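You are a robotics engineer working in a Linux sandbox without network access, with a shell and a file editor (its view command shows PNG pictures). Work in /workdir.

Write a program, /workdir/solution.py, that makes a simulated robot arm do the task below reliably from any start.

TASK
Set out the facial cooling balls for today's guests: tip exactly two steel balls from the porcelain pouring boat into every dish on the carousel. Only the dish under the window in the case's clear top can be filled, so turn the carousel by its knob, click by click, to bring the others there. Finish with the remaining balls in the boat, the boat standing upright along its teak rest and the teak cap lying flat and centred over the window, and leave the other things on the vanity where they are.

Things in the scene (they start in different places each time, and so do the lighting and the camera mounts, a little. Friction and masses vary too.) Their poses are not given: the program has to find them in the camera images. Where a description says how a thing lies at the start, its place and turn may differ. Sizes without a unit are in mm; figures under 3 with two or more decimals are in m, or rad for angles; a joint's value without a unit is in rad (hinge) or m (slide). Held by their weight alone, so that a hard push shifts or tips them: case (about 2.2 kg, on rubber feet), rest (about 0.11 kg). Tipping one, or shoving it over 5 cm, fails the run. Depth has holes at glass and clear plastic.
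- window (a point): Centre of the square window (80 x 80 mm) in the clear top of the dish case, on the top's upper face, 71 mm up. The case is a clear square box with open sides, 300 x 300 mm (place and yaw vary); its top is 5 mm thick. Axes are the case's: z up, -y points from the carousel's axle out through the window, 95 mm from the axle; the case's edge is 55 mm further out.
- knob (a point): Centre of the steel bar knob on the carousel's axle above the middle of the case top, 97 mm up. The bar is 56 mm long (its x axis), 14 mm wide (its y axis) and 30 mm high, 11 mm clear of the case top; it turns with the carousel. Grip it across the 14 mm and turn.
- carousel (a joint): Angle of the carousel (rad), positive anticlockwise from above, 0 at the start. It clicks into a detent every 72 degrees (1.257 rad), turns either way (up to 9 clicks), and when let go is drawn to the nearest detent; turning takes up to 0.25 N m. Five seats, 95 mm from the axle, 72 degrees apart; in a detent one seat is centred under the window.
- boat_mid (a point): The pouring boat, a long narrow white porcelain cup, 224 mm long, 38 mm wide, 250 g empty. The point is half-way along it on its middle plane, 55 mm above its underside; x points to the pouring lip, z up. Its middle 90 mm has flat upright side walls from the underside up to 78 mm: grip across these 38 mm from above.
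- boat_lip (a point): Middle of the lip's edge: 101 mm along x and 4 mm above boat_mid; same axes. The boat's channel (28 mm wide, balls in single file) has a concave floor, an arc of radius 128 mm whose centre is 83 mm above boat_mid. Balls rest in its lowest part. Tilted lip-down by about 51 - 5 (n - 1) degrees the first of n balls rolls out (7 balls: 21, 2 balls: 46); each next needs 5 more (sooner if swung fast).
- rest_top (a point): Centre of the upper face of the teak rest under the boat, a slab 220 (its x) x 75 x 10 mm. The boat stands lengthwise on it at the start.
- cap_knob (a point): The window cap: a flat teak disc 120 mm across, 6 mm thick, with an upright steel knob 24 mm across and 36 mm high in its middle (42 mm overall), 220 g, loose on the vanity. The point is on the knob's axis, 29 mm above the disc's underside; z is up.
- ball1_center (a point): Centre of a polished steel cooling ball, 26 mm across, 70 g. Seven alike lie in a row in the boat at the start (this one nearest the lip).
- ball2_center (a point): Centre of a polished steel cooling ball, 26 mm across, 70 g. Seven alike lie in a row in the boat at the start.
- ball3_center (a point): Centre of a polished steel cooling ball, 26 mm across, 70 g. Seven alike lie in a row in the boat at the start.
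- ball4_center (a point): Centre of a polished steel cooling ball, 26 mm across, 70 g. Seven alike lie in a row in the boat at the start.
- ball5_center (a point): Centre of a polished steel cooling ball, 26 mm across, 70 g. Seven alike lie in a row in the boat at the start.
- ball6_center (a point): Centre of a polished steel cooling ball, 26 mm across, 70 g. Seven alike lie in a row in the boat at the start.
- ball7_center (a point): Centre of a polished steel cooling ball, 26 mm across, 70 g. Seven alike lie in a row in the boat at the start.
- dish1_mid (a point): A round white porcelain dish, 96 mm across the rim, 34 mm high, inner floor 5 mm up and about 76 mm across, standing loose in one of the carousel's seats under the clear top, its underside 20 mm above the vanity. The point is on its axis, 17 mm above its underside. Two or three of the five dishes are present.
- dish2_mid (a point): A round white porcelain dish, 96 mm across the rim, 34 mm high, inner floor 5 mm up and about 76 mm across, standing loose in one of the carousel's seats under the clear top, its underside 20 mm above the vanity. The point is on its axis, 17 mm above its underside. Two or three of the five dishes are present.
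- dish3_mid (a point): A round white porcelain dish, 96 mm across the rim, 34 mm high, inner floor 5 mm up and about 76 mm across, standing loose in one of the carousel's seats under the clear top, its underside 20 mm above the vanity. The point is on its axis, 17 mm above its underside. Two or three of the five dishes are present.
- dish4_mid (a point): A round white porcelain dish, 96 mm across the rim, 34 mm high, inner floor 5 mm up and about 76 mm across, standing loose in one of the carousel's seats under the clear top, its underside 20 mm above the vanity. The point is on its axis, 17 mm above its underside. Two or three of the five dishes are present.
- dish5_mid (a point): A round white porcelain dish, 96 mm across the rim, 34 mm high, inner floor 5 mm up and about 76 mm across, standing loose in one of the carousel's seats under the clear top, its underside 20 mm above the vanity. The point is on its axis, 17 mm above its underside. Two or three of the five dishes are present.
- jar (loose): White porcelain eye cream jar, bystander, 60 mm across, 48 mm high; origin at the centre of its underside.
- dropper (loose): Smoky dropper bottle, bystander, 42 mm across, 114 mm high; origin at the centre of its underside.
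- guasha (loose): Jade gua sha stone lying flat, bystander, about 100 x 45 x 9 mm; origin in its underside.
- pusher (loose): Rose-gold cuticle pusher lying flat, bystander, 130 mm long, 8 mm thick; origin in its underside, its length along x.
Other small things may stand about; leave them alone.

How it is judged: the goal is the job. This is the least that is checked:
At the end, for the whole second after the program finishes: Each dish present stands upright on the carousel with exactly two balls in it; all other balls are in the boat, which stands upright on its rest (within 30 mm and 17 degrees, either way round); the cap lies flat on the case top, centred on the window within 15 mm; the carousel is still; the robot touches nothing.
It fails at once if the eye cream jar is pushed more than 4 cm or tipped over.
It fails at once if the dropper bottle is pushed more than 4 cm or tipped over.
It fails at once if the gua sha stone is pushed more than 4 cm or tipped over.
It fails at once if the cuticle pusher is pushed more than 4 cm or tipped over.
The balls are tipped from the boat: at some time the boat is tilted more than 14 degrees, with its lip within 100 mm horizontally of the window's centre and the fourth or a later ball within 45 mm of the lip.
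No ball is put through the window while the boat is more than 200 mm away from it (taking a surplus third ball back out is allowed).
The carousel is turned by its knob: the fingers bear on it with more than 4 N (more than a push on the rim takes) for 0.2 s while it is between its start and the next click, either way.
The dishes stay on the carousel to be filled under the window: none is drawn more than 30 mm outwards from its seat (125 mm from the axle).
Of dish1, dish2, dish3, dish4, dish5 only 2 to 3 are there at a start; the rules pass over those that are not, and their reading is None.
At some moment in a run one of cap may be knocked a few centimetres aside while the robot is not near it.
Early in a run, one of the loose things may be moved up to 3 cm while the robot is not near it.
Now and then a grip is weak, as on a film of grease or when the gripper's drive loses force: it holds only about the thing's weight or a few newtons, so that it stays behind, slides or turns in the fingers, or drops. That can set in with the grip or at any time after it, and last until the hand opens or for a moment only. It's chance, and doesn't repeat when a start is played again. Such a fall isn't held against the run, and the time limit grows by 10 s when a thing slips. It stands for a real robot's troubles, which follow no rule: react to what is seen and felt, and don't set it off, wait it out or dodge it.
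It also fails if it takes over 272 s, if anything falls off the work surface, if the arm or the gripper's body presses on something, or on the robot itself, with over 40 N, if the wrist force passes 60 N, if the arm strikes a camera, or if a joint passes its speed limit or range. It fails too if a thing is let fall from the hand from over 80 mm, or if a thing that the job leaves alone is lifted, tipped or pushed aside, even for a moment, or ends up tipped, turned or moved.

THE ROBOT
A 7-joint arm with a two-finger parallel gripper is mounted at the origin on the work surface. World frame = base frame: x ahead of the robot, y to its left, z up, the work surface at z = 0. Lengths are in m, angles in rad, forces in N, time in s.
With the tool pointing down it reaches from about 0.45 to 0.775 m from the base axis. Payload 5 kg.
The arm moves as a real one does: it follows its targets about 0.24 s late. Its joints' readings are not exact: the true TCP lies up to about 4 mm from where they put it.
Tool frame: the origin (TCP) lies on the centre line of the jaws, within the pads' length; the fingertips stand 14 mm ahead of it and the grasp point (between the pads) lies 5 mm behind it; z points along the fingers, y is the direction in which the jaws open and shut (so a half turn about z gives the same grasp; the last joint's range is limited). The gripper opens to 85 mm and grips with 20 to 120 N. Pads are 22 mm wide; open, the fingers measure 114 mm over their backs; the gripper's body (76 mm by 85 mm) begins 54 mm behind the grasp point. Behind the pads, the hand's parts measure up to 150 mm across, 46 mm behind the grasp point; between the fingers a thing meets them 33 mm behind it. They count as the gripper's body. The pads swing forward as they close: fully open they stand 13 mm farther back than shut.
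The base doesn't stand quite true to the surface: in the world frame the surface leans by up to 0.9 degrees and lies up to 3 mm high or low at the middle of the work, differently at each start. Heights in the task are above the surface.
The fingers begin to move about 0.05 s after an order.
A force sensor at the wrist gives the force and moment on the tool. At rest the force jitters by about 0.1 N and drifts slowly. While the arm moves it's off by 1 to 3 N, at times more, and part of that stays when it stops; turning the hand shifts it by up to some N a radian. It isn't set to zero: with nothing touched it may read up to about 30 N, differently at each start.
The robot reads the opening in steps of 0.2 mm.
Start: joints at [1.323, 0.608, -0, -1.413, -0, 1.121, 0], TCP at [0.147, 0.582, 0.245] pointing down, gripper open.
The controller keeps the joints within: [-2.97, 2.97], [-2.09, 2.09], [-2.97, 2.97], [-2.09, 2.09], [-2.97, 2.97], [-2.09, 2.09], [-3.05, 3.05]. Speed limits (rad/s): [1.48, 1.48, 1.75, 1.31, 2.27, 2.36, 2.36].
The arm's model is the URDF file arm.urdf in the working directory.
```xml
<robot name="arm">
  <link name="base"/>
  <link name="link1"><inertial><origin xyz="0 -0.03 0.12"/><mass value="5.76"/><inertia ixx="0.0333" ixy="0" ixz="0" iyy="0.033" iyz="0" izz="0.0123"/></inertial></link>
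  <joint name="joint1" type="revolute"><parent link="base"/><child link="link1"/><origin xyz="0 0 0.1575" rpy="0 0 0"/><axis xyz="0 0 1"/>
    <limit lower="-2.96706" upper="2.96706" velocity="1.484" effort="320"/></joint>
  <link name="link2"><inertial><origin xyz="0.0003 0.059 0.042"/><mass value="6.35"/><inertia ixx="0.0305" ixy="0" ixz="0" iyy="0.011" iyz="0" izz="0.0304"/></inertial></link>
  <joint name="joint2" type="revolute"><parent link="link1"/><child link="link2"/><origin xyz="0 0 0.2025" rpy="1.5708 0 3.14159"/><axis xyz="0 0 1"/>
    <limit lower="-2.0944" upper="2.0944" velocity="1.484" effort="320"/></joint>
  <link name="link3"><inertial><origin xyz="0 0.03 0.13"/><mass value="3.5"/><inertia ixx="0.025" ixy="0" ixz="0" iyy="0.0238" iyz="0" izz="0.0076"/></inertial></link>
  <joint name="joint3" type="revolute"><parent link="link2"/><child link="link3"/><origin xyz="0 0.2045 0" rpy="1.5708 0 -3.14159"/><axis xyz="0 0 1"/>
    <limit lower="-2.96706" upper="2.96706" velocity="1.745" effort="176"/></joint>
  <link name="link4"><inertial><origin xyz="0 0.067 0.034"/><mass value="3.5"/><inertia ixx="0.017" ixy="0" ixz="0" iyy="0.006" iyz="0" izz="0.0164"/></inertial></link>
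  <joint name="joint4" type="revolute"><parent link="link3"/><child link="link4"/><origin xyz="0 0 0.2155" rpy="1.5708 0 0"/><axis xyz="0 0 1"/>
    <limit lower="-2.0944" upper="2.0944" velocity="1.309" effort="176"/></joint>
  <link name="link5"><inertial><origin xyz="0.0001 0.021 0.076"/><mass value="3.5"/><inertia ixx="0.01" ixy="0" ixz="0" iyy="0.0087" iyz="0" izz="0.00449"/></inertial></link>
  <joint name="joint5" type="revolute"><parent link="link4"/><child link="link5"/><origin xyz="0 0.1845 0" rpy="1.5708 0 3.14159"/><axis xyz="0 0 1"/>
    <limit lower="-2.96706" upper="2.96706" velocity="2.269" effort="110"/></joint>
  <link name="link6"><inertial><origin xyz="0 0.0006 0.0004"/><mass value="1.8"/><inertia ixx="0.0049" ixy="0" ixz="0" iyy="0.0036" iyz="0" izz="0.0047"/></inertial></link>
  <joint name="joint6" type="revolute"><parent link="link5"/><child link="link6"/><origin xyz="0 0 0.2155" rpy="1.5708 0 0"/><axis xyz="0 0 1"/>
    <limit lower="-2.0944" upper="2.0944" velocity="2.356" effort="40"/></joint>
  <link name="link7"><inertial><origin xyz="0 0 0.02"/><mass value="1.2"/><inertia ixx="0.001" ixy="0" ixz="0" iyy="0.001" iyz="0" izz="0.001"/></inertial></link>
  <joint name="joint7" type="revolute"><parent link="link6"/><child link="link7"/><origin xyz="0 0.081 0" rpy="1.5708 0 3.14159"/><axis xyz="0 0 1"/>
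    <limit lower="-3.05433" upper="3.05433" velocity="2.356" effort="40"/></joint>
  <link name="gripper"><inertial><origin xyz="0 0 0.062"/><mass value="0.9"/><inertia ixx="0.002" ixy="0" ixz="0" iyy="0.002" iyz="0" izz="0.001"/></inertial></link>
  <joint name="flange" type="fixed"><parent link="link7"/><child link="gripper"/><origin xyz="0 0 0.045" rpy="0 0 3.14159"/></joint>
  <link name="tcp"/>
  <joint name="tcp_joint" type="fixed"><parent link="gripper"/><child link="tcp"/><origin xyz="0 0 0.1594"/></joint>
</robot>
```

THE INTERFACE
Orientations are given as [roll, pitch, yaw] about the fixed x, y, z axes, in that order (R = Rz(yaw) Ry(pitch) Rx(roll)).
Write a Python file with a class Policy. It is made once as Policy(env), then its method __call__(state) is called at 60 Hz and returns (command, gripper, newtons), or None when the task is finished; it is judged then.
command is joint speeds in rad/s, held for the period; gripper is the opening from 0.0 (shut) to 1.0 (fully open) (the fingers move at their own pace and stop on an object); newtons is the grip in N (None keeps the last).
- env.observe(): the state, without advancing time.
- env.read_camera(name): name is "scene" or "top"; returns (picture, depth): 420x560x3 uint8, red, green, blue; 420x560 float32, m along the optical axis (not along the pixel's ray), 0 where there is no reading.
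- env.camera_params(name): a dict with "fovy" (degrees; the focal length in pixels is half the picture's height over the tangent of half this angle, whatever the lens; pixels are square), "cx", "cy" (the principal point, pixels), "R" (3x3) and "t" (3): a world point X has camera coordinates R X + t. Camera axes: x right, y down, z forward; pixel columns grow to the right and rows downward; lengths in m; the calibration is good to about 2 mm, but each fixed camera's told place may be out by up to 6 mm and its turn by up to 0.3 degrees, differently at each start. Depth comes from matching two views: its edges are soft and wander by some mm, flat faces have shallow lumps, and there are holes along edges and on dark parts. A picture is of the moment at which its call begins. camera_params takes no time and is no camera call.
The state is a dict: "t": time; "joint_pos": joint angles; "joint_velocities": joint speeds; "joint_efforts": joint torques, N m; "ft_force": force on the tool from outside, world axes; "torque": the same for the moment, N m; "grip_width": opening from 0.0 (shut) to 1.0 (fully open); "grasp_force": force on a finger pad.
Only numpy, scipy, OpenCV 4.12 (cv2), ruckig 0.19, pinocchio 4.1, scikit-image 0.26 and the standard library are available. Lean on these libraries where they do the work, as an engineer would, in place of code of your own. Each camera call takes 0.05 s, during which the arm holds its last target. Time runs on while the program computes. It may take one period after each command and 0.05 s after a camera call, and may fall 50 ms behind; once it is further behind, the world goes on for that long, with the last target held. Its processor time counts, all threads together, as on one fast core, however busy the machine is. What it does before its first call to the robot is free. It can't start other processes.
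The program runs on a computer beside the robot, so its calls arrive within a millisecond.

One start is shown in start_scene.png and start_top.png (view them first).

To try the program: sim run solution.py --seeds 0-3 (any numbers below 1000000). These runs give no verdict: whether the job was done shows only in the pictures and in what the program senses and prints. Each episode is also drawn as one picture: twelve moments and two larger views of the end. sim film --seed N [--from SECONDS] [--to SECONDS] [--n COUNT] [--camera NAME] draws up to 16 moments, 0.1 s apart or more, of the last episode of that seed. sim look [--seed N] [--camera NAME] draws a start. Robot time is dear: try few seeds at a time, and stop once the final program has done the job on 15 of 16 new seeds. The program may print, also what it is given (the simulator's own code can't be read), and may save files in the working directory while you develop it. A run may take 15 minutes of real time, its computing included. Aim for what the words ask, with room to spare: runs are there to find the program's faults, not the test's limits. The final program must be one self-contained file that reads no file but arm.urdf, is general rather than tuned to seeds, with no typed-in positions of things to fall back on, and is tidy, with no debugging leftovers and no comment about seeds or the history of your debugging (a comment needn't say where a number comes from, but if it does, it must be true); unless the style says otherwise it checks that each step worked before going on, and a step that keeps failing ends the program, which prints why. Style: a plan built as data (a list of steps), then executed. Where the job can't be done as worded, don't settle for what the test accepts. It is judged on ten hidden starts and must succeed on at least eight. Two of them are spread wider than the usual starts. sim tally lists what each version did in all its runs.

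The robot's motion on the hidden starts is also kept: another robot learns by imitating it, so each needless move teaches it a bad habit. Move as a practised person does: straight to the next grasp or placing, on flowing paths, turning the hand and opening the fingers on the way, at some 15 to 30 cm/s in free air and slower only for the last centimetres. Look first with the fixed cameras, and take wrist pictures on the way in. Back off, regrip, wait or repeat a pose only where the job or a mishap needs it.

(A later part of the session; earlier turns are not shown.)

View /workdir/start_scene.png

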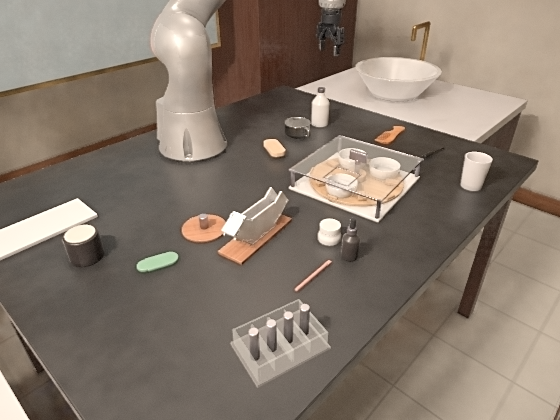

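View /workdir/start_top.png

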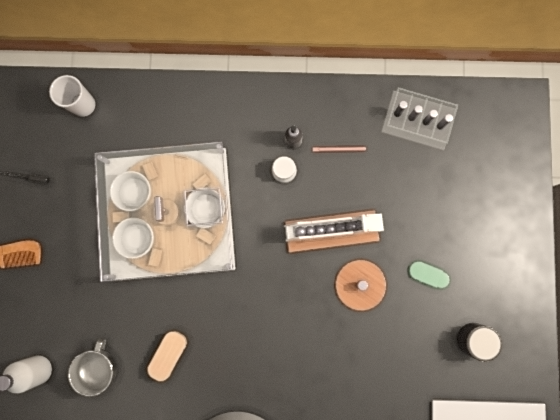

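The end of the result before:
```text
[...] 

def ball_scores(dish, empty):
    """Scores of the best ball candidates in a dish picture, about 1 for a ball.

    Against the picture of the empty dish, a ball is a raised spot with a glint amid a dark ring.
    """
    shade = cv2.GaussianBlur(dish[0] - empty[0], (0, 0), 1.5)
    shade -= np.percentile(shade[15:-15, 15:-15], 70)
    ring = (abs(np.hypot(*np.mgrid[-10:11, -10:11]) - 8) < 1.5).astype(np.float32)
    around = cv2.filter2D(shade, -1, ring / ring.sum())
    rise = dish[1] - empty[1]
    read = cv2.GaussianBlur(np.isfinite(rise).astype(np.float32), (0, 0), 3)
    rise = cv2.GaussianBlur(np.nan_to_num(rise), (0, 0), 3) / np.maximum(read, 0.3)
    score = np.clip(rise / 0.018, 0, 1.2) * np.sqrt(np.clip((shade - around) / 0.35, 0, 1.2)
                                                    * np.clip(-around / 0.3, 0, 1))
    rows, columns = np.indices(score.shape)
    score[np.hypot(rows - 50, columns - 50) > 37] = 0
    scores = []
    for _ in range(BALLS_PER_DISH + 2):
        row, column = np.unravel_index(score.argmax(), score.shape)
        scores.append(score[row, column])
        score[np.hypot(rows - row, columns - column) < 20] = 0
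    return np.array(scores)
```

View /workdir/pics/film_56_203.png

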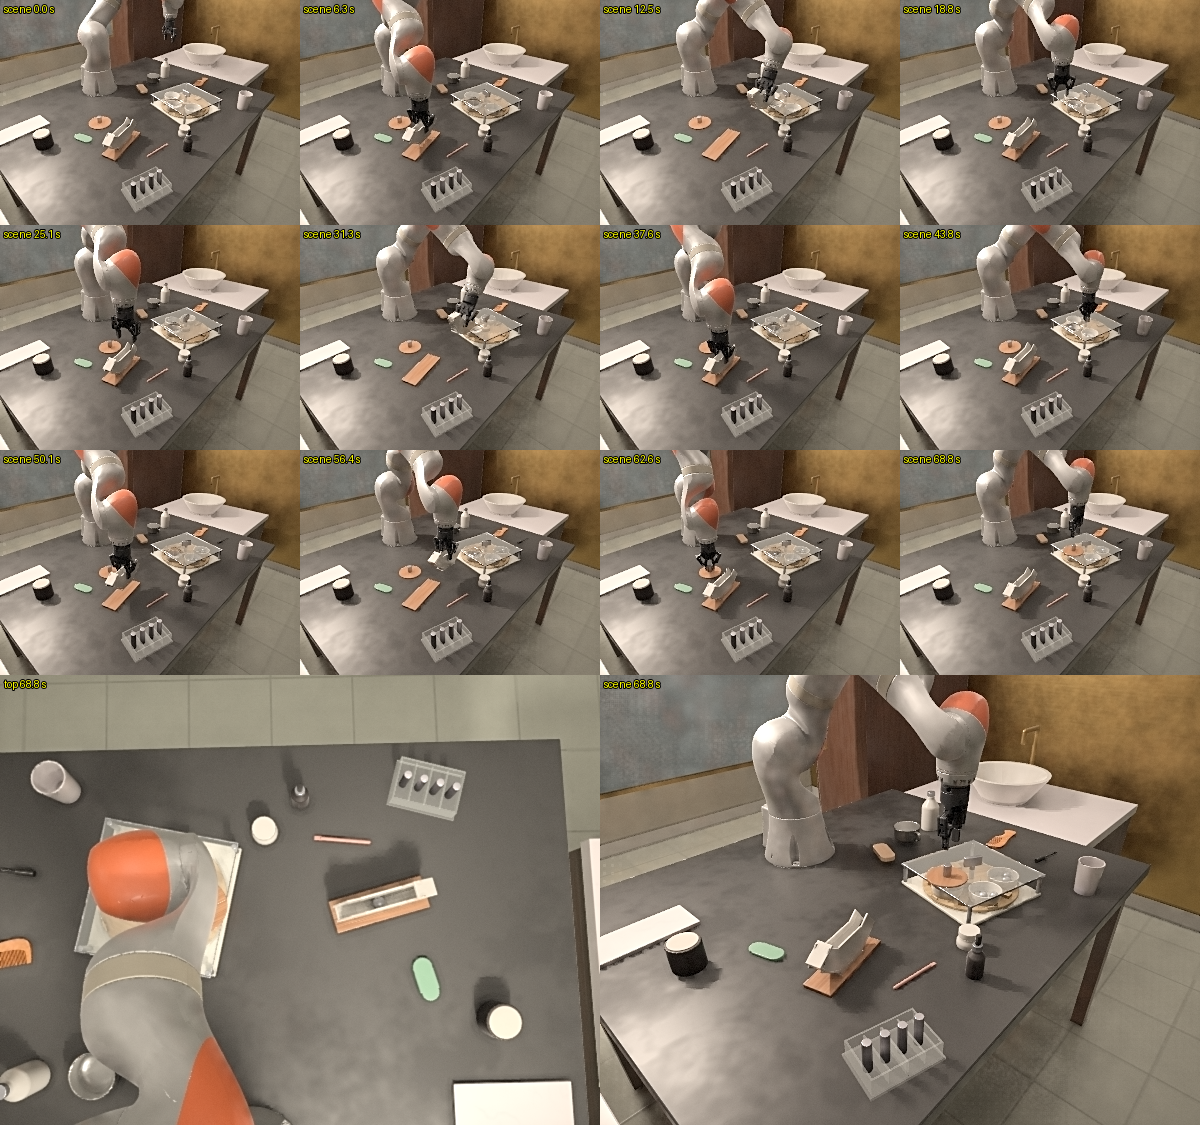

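```bash
cd /workdir && md5sum solution.py && sim run solution.py --seeds 300-307 2>&1 | sed 's/(forces smoothed.*limit)//' | tee /tmp/final_a.txt; sim tally | tail -2
```

```text
e8ec1245dbe4e6e57528afad329f87d0  solution.py
seed 300: ran (50.57 s)
  peaks : {'wrist_N': 18.61, 'joint_speed': 0.55}
  printed:
    Done after 49.2 s.
seed 301: ran (62.62 s)
  peaks : {'wrist_N': 20.61, 'joint_speed': 0.58}
  printed:
    Done after 61.3 s.
seed 302: ran (70.74 s, 0.07 s of it while the program computed)
  peaks : {'wrist_N': 14.84, 'joint_speed': 0.78}
  printed:
    Done after 69.4 s.
seed 303: ran (52.08 s)
  peaks : {'wrist_N': 19.98, 'joint_speed': 0.61}
  printed:
    Done after 50.7 s.
seed 304: ran (52.16 s, 0.07 s of it while the program computed)
  peaks : {'wrist_N': 16.47, 'joint_speed': 0.61}
  printed:
    Done after 50.8 s.
seed 305: ran (45.9 s)
  peaks : {'wrist_N': 19.77, 'joint_speed': 0.62}
  printed:
    Done after 44.5 s.
seed 306: ran (68.15 s)
  peaks : {'wrist_N': 22.86, 'joint_speed': 0.61}
  printed:
    Done after 66.8 s.
seed 307: ran (75.05 s, 0.05 s of it while the program computed)
  peaks : {'wrist_N': 22.48, 'joint_speed': 0.65}
  printed:
    Done after 73.7 s.
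seed 300 drawn, picture: /workdir/pics/film_64_300.png
seed 301 drawn, picture: /workdir/pics/film_64_301.png
seed 302 drawn, picture: /workdir/pics/film_64_302.png
seed 303 drawn, picture: /workdir/pics/film_64_303.png
seed 304 drawn, picture: /workdir/pics/film_64_304.png
seed 305 drawn, picture: /workdir/pics/film_64_305.png
seed 306 drawn, picture: /workdir/pics/film_64_306.png
seed 307 drawn, picture: /workdir/pics/film_64_307.png
8 run
version 14, dev.py: 4 runs, on seeds 200-203; peak wrist force 24 N, highest fall 73 mm, largest shift of a thing to be left alone 0 mm
version 15, solution.py as it stands: 8 runs, on seeds 300-307; peak wrist force 23 N, highest fall 74 mm, largest shift of a thing to be left alone 0 mm
```

```bash
cd /workdir && sim run solution.py --seeds 308-315 2>&1 | sed 's/(forces smoothed.*limit)//' | tee /tmp/final_b.txt; sim tally | tail -1; sim film --seed 300 --from 41 --to 43 --n 1 --camera top
```

```text
seed 308: ran (76.38 s, 0.1 s of it while the program computed)
  peaks : {'wrist_N': 22.76, 'joint_speed': 0.52}
  printed:
    Done after 75.0 s.
seed 309: ran (48.74 s, 0.07 s of it while the program computed)
  peaks : {'wrist_N': 20.0, 'joint_speed': 0.52}
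  printed:
    Done after 47.4 s.
seed 310: ran (67.72 s, 0.05 s of it while the program computed)
  peaks : {'wrist_N': 19.52, 'joint_speed': 0.64}
  printed:
    Done after 66.4 s.
seed 311: ran (49.69 s, 0.07 s of it while the program computed)
  peaks : {'wrist_N': 16.84, 'joint_speed': 0.59}
  printed:
    Done after 48.3 s.
seed 312: ran (46.3 s)
  peaks : {'wrist_N': 20.02, 'joint_speed': 0.5}
  printed:
    Done after 45.0 s.
seed 313: ran (49.76 s, 0.06 s of it while the program computed)
  peaks : {'wrist_N': 20.31, 'joint_speed': 0.45}
  printed:
    Done after 48.4 s.
seed 314: ran (53.31 s, 0.07 s of it while the program computed)
  peaks : {'wrist_N': 23.84, 'joint_speed': 0.59}
  printed:
    44.2 s, lay_cap: the cap slipped out of the fingers.
    Done after 52.0 s.
seed 315: ran (43.87 s)
  peaks : {'wrist_N': 19.62, 'joint_speed': 0.49}
  printed:
    Done after 42.5 s.
seed 308 drawn, picture: /workdir/pics/film_72_308.png
seed 309 drawn, picture: /workdir/pics/film_72_309.png
seed 310 drawn, picture: /workdir/pics/film_72_310.png
seed 311 drawn, picture: /workdir/pics/film_72_311.png
seed 312 drawn, picture: /workdir/pics/film_72_312.png
seed 313 drawn, picture: /workdir/pics/film_72_313.png
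seed 314 drawn, picture: /workdir/pics/film_72_314.png
seed 315 drawn, picture: /workdir/pics/film_72_315.png
8 run
version 15, solution.py as it stands: 16 runs, on seeds 300-315; peak wrist force 24 N, highest fall 74 mm, largest shift of a thing to be left alone 0 mm
picture: /workdir/pics/part_2_300.png
```

```bash
cd /workdir && python - <<'E'
import re,subprocess,cv2,numpy as np,glob
txt=open('/tmp/final_a.txt').read()+open('/tmp/final_b.txt').read()
done=dict(zip(range(300,316),map(float,re.findall(r'Done after ([\d.]+)',txt))))
P={}
for s,t in done.items():
    t0=t-(8.2 if s!=314 else 12.5)
    o=subprocess.run(f'sim film --seed {s} --from {t0:.1f} --to {t0+.1:.1f} --n 1 --camera top',shell=True,capture_output=True,text=True).stdout
    P[s]=re.search(r'/workdir\S+png',o)[0]
print(P); print(cv2.imread(P[300]).shape)
import pickle; pickle.dump(P,open('/tmp/P.pkl','wb'))
E
```

View /workdir/pics/part_2_300.png

```text
{300: '/workdir/pics/part_3_300.png', 301: '/workdir/pics/part_4_301.png', 302: '/workdir/pics/part_5_302.png', 303: '/workdir/pics/part_6_303.png', 304: '/workdir/pics/part_7_304.png', 305: '/workdir/pics/part_8_305.png', 306: '/workdir/pics/part_9_306.png', 307: '/workdir/pics/part_10_307.png', 308: '/workdir/pics/part_11_308.png', 309: '/workdir/pics/part_12_309.png', 310: '/workdir/pics/part_13_310.png', 311: '/workdir/pics/part_14_311.png', 312: '/workdir/pics/part_15_312.png', 313: '/workdir/pics/part_16_313.png', 314: '/workdir/pics/part_17_314.png', 315: '/workdir/pics/part_18_315.png'}
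(450, 1200, 3)
```

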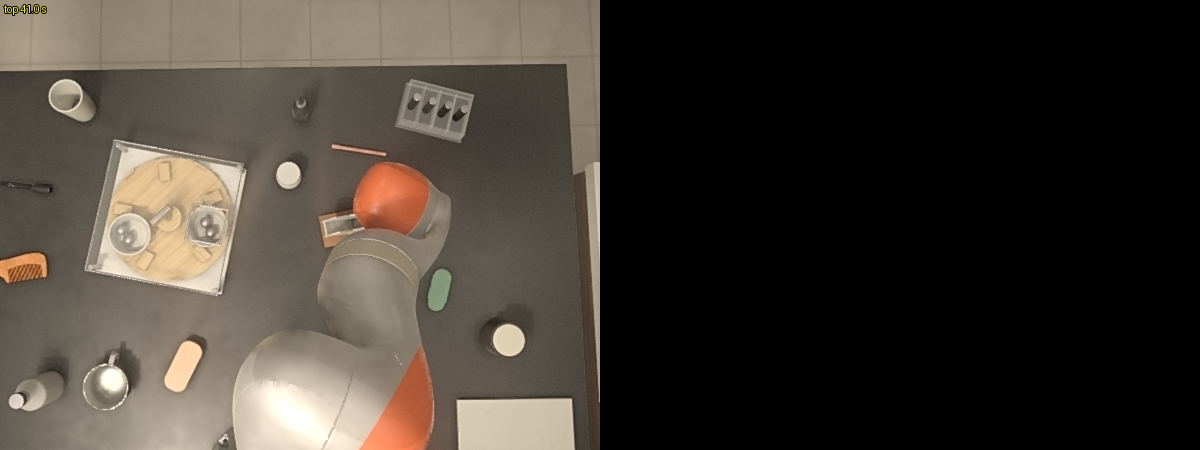

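```bash
cd /workdir && python - <<'E'
import cv2,numpy as np,glob,pickle
P=pickle.load(open('/tmp/P.pkl','rb'))
for h in (0,1):
    rows=[]
    for s in range(300+8*h,308+8*h):
        a=cv2.imread(P[s])[115:325,65:275]; f=cv2.imread(glob.glob(f'pics/film_*_{s}.png')[0])
        b=f[675+130:675+290,280:480]; c=f[675+140:675+350,600+170:600+470]
        r=lambda im:cv2.resize(im,None,fx=380/len(im),fy=380/len(im),interpolation=cv2.INTER_CUBIC)
        im=np.hstack([r(a),cv2.resize(b,(300,240),interpolation=cv2.INTER_CUBIC)[np.clip(np.arange(380)-70,0,239)],cv2.resize(c,(380,266),interpolation=cv2.INTER_CUBIC)[np.clip(np.arange(380)-57,0,265)]]).copy()
        cv2.putText(im,str(s),(4,22),0,.8,(0,255,255),2); rows.append(im)
    cv2.imwrite(f'/tmp/fin{h}.png',np.vstack([np.hstack(rows[i:i+2]) for i in range(0,8,2)]))
E
```

View /tmp/fin0.png

View /tmp/fin1.png

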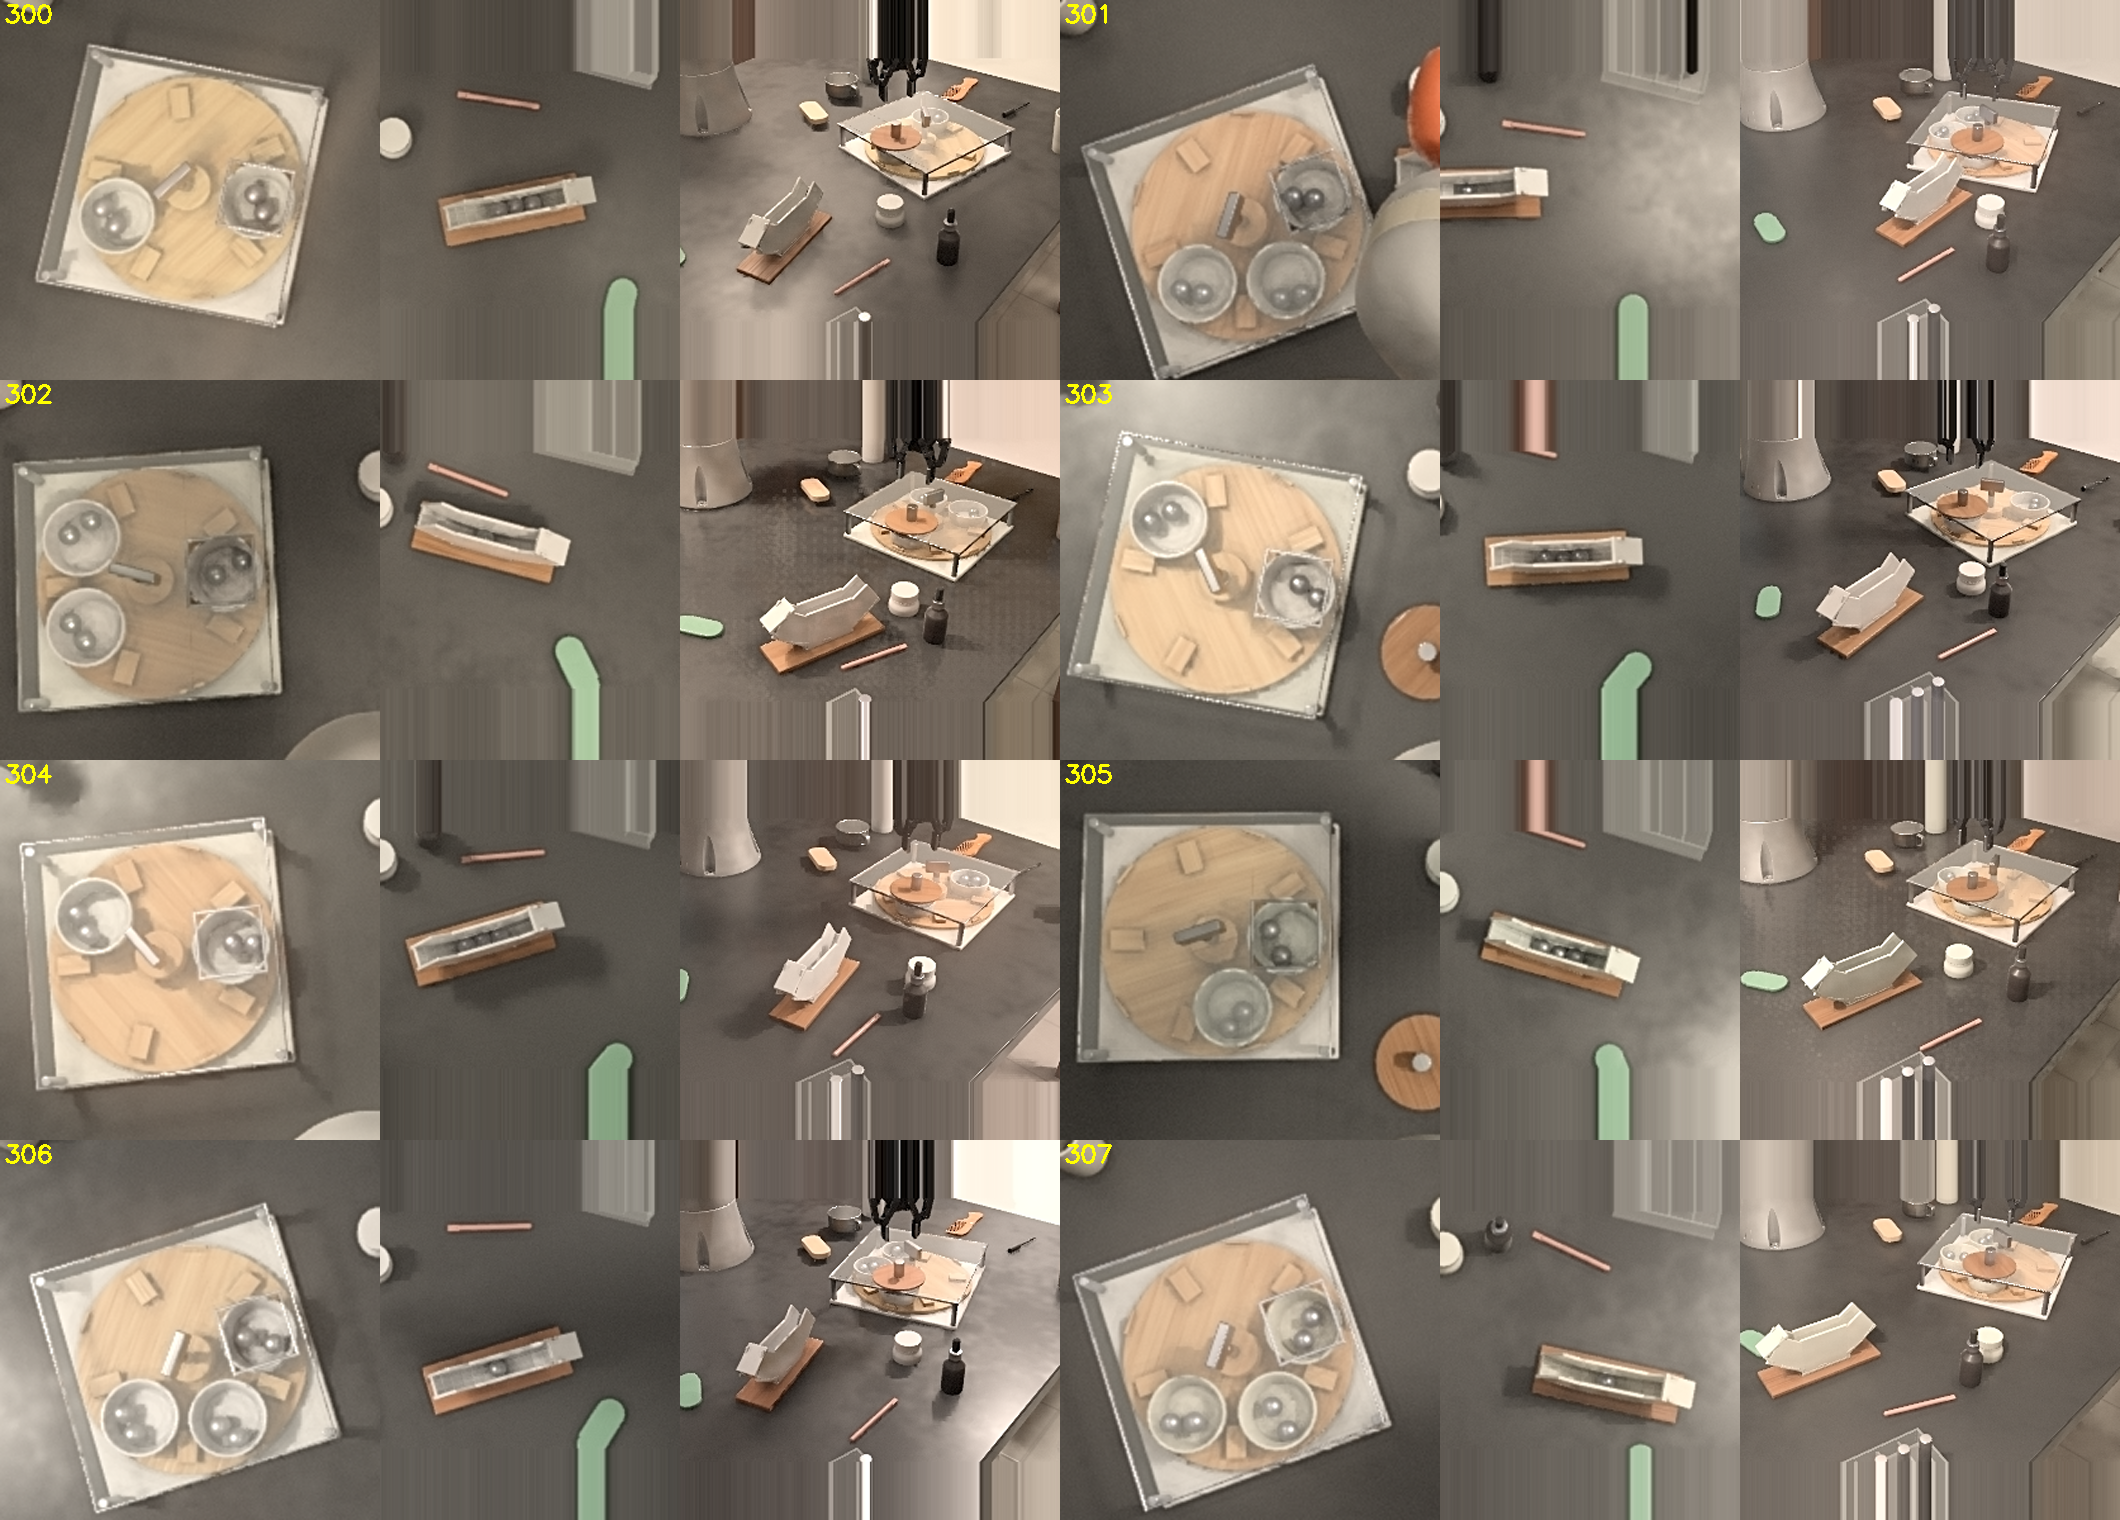

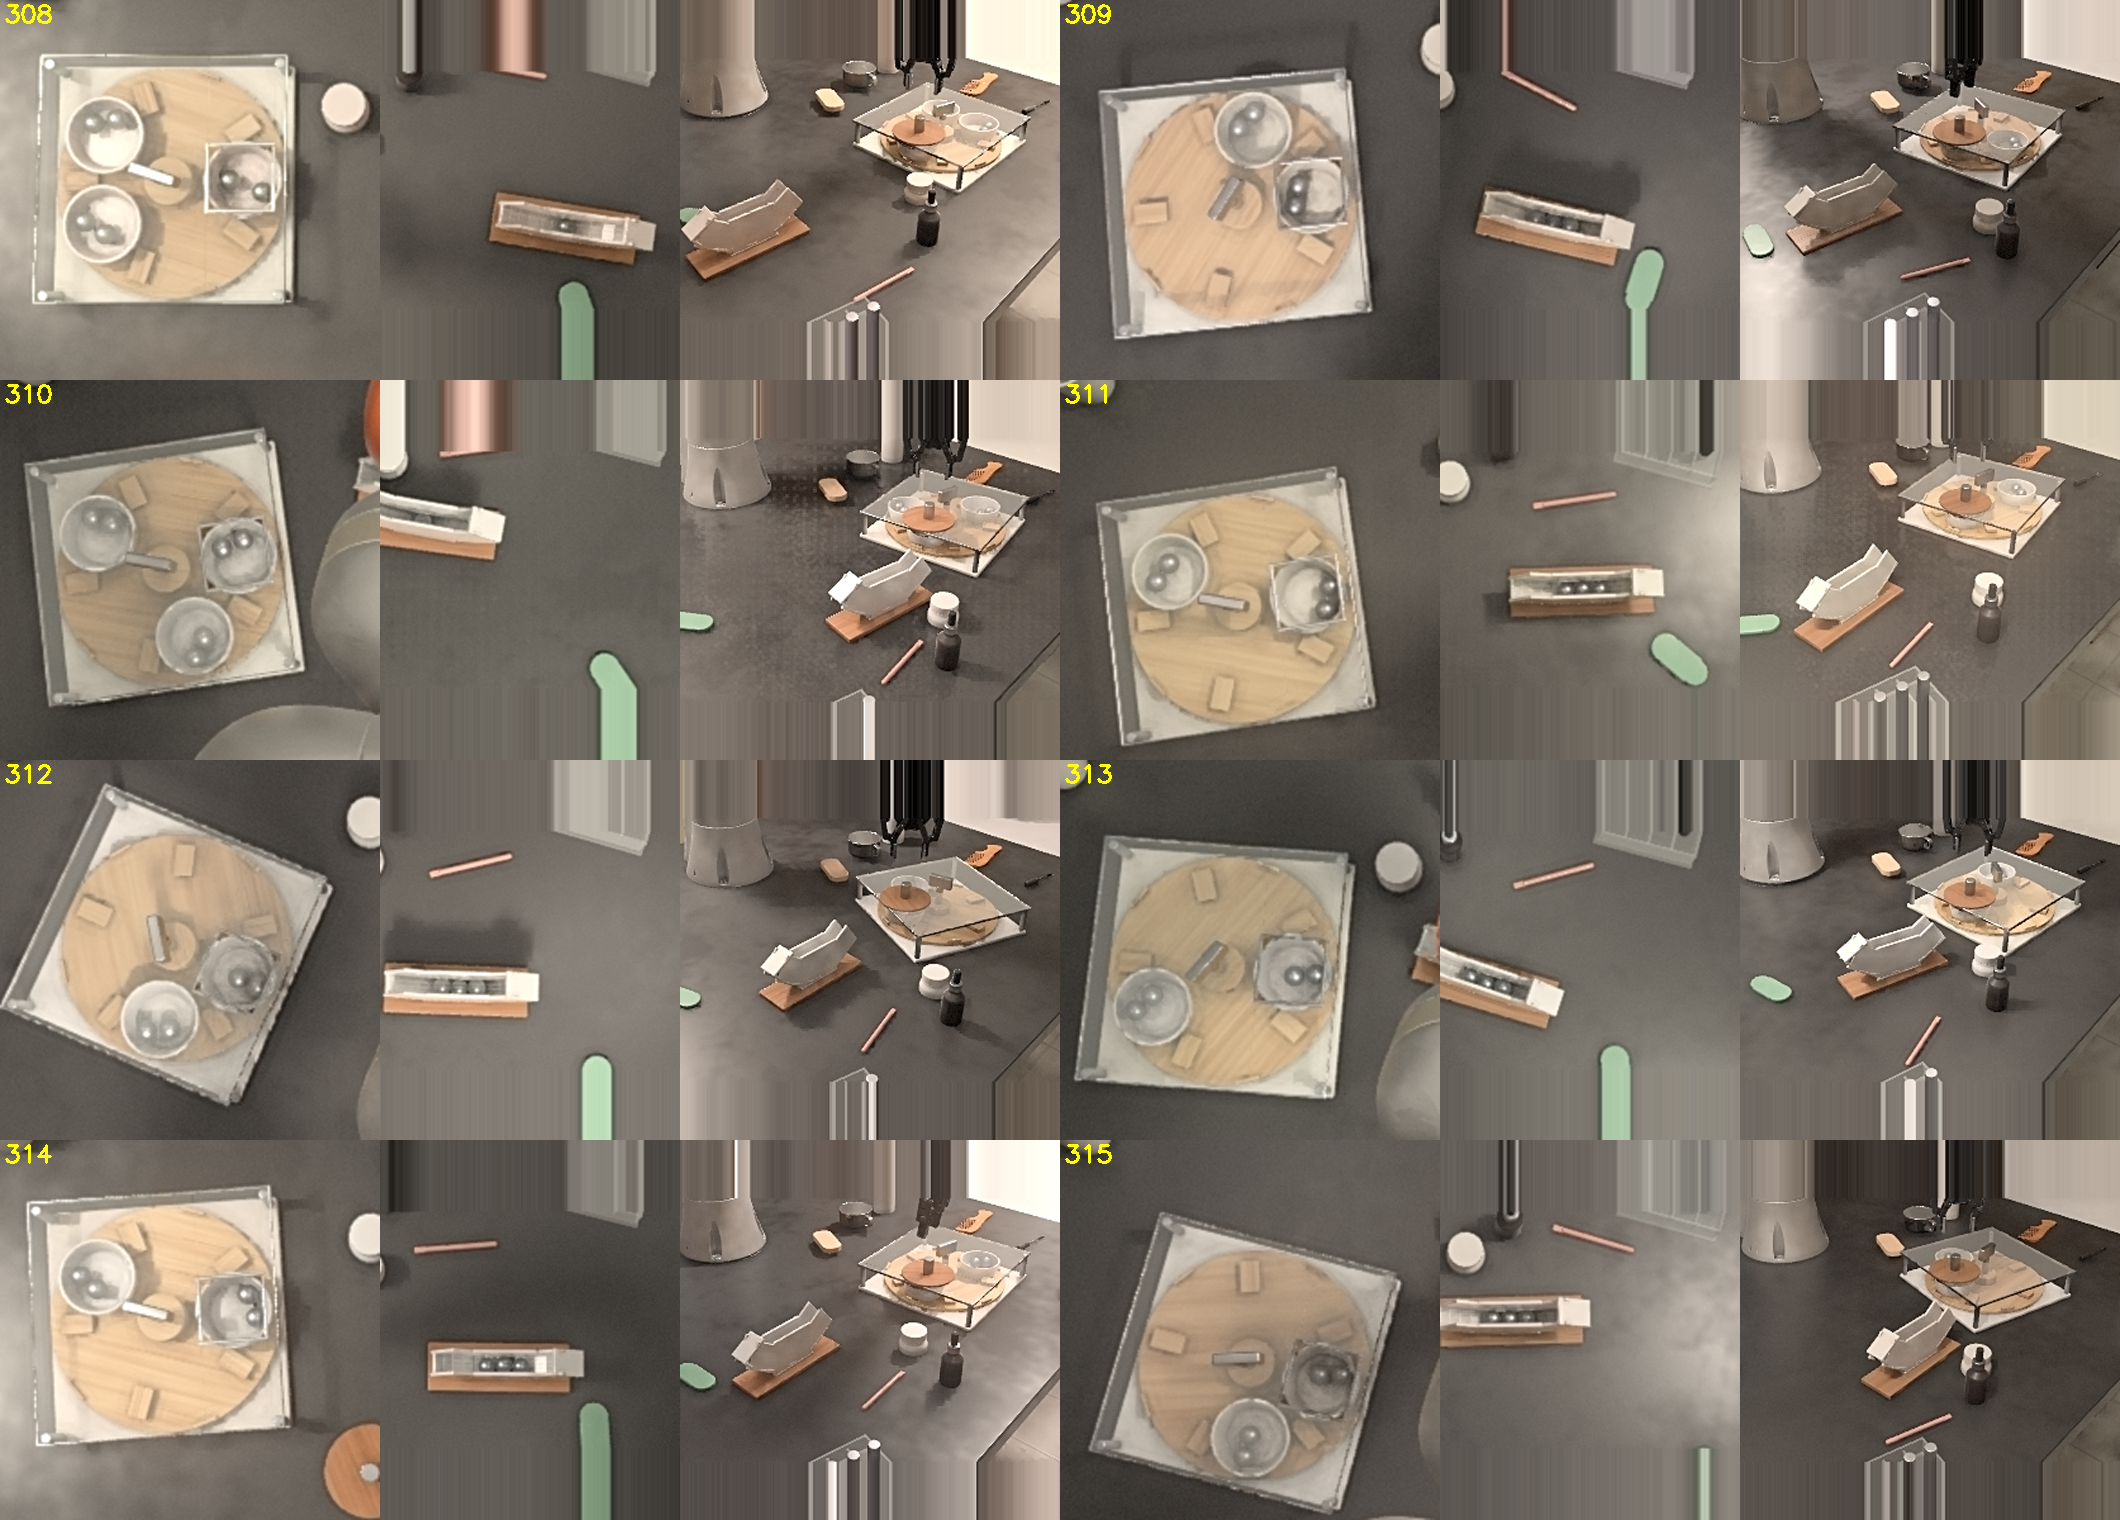

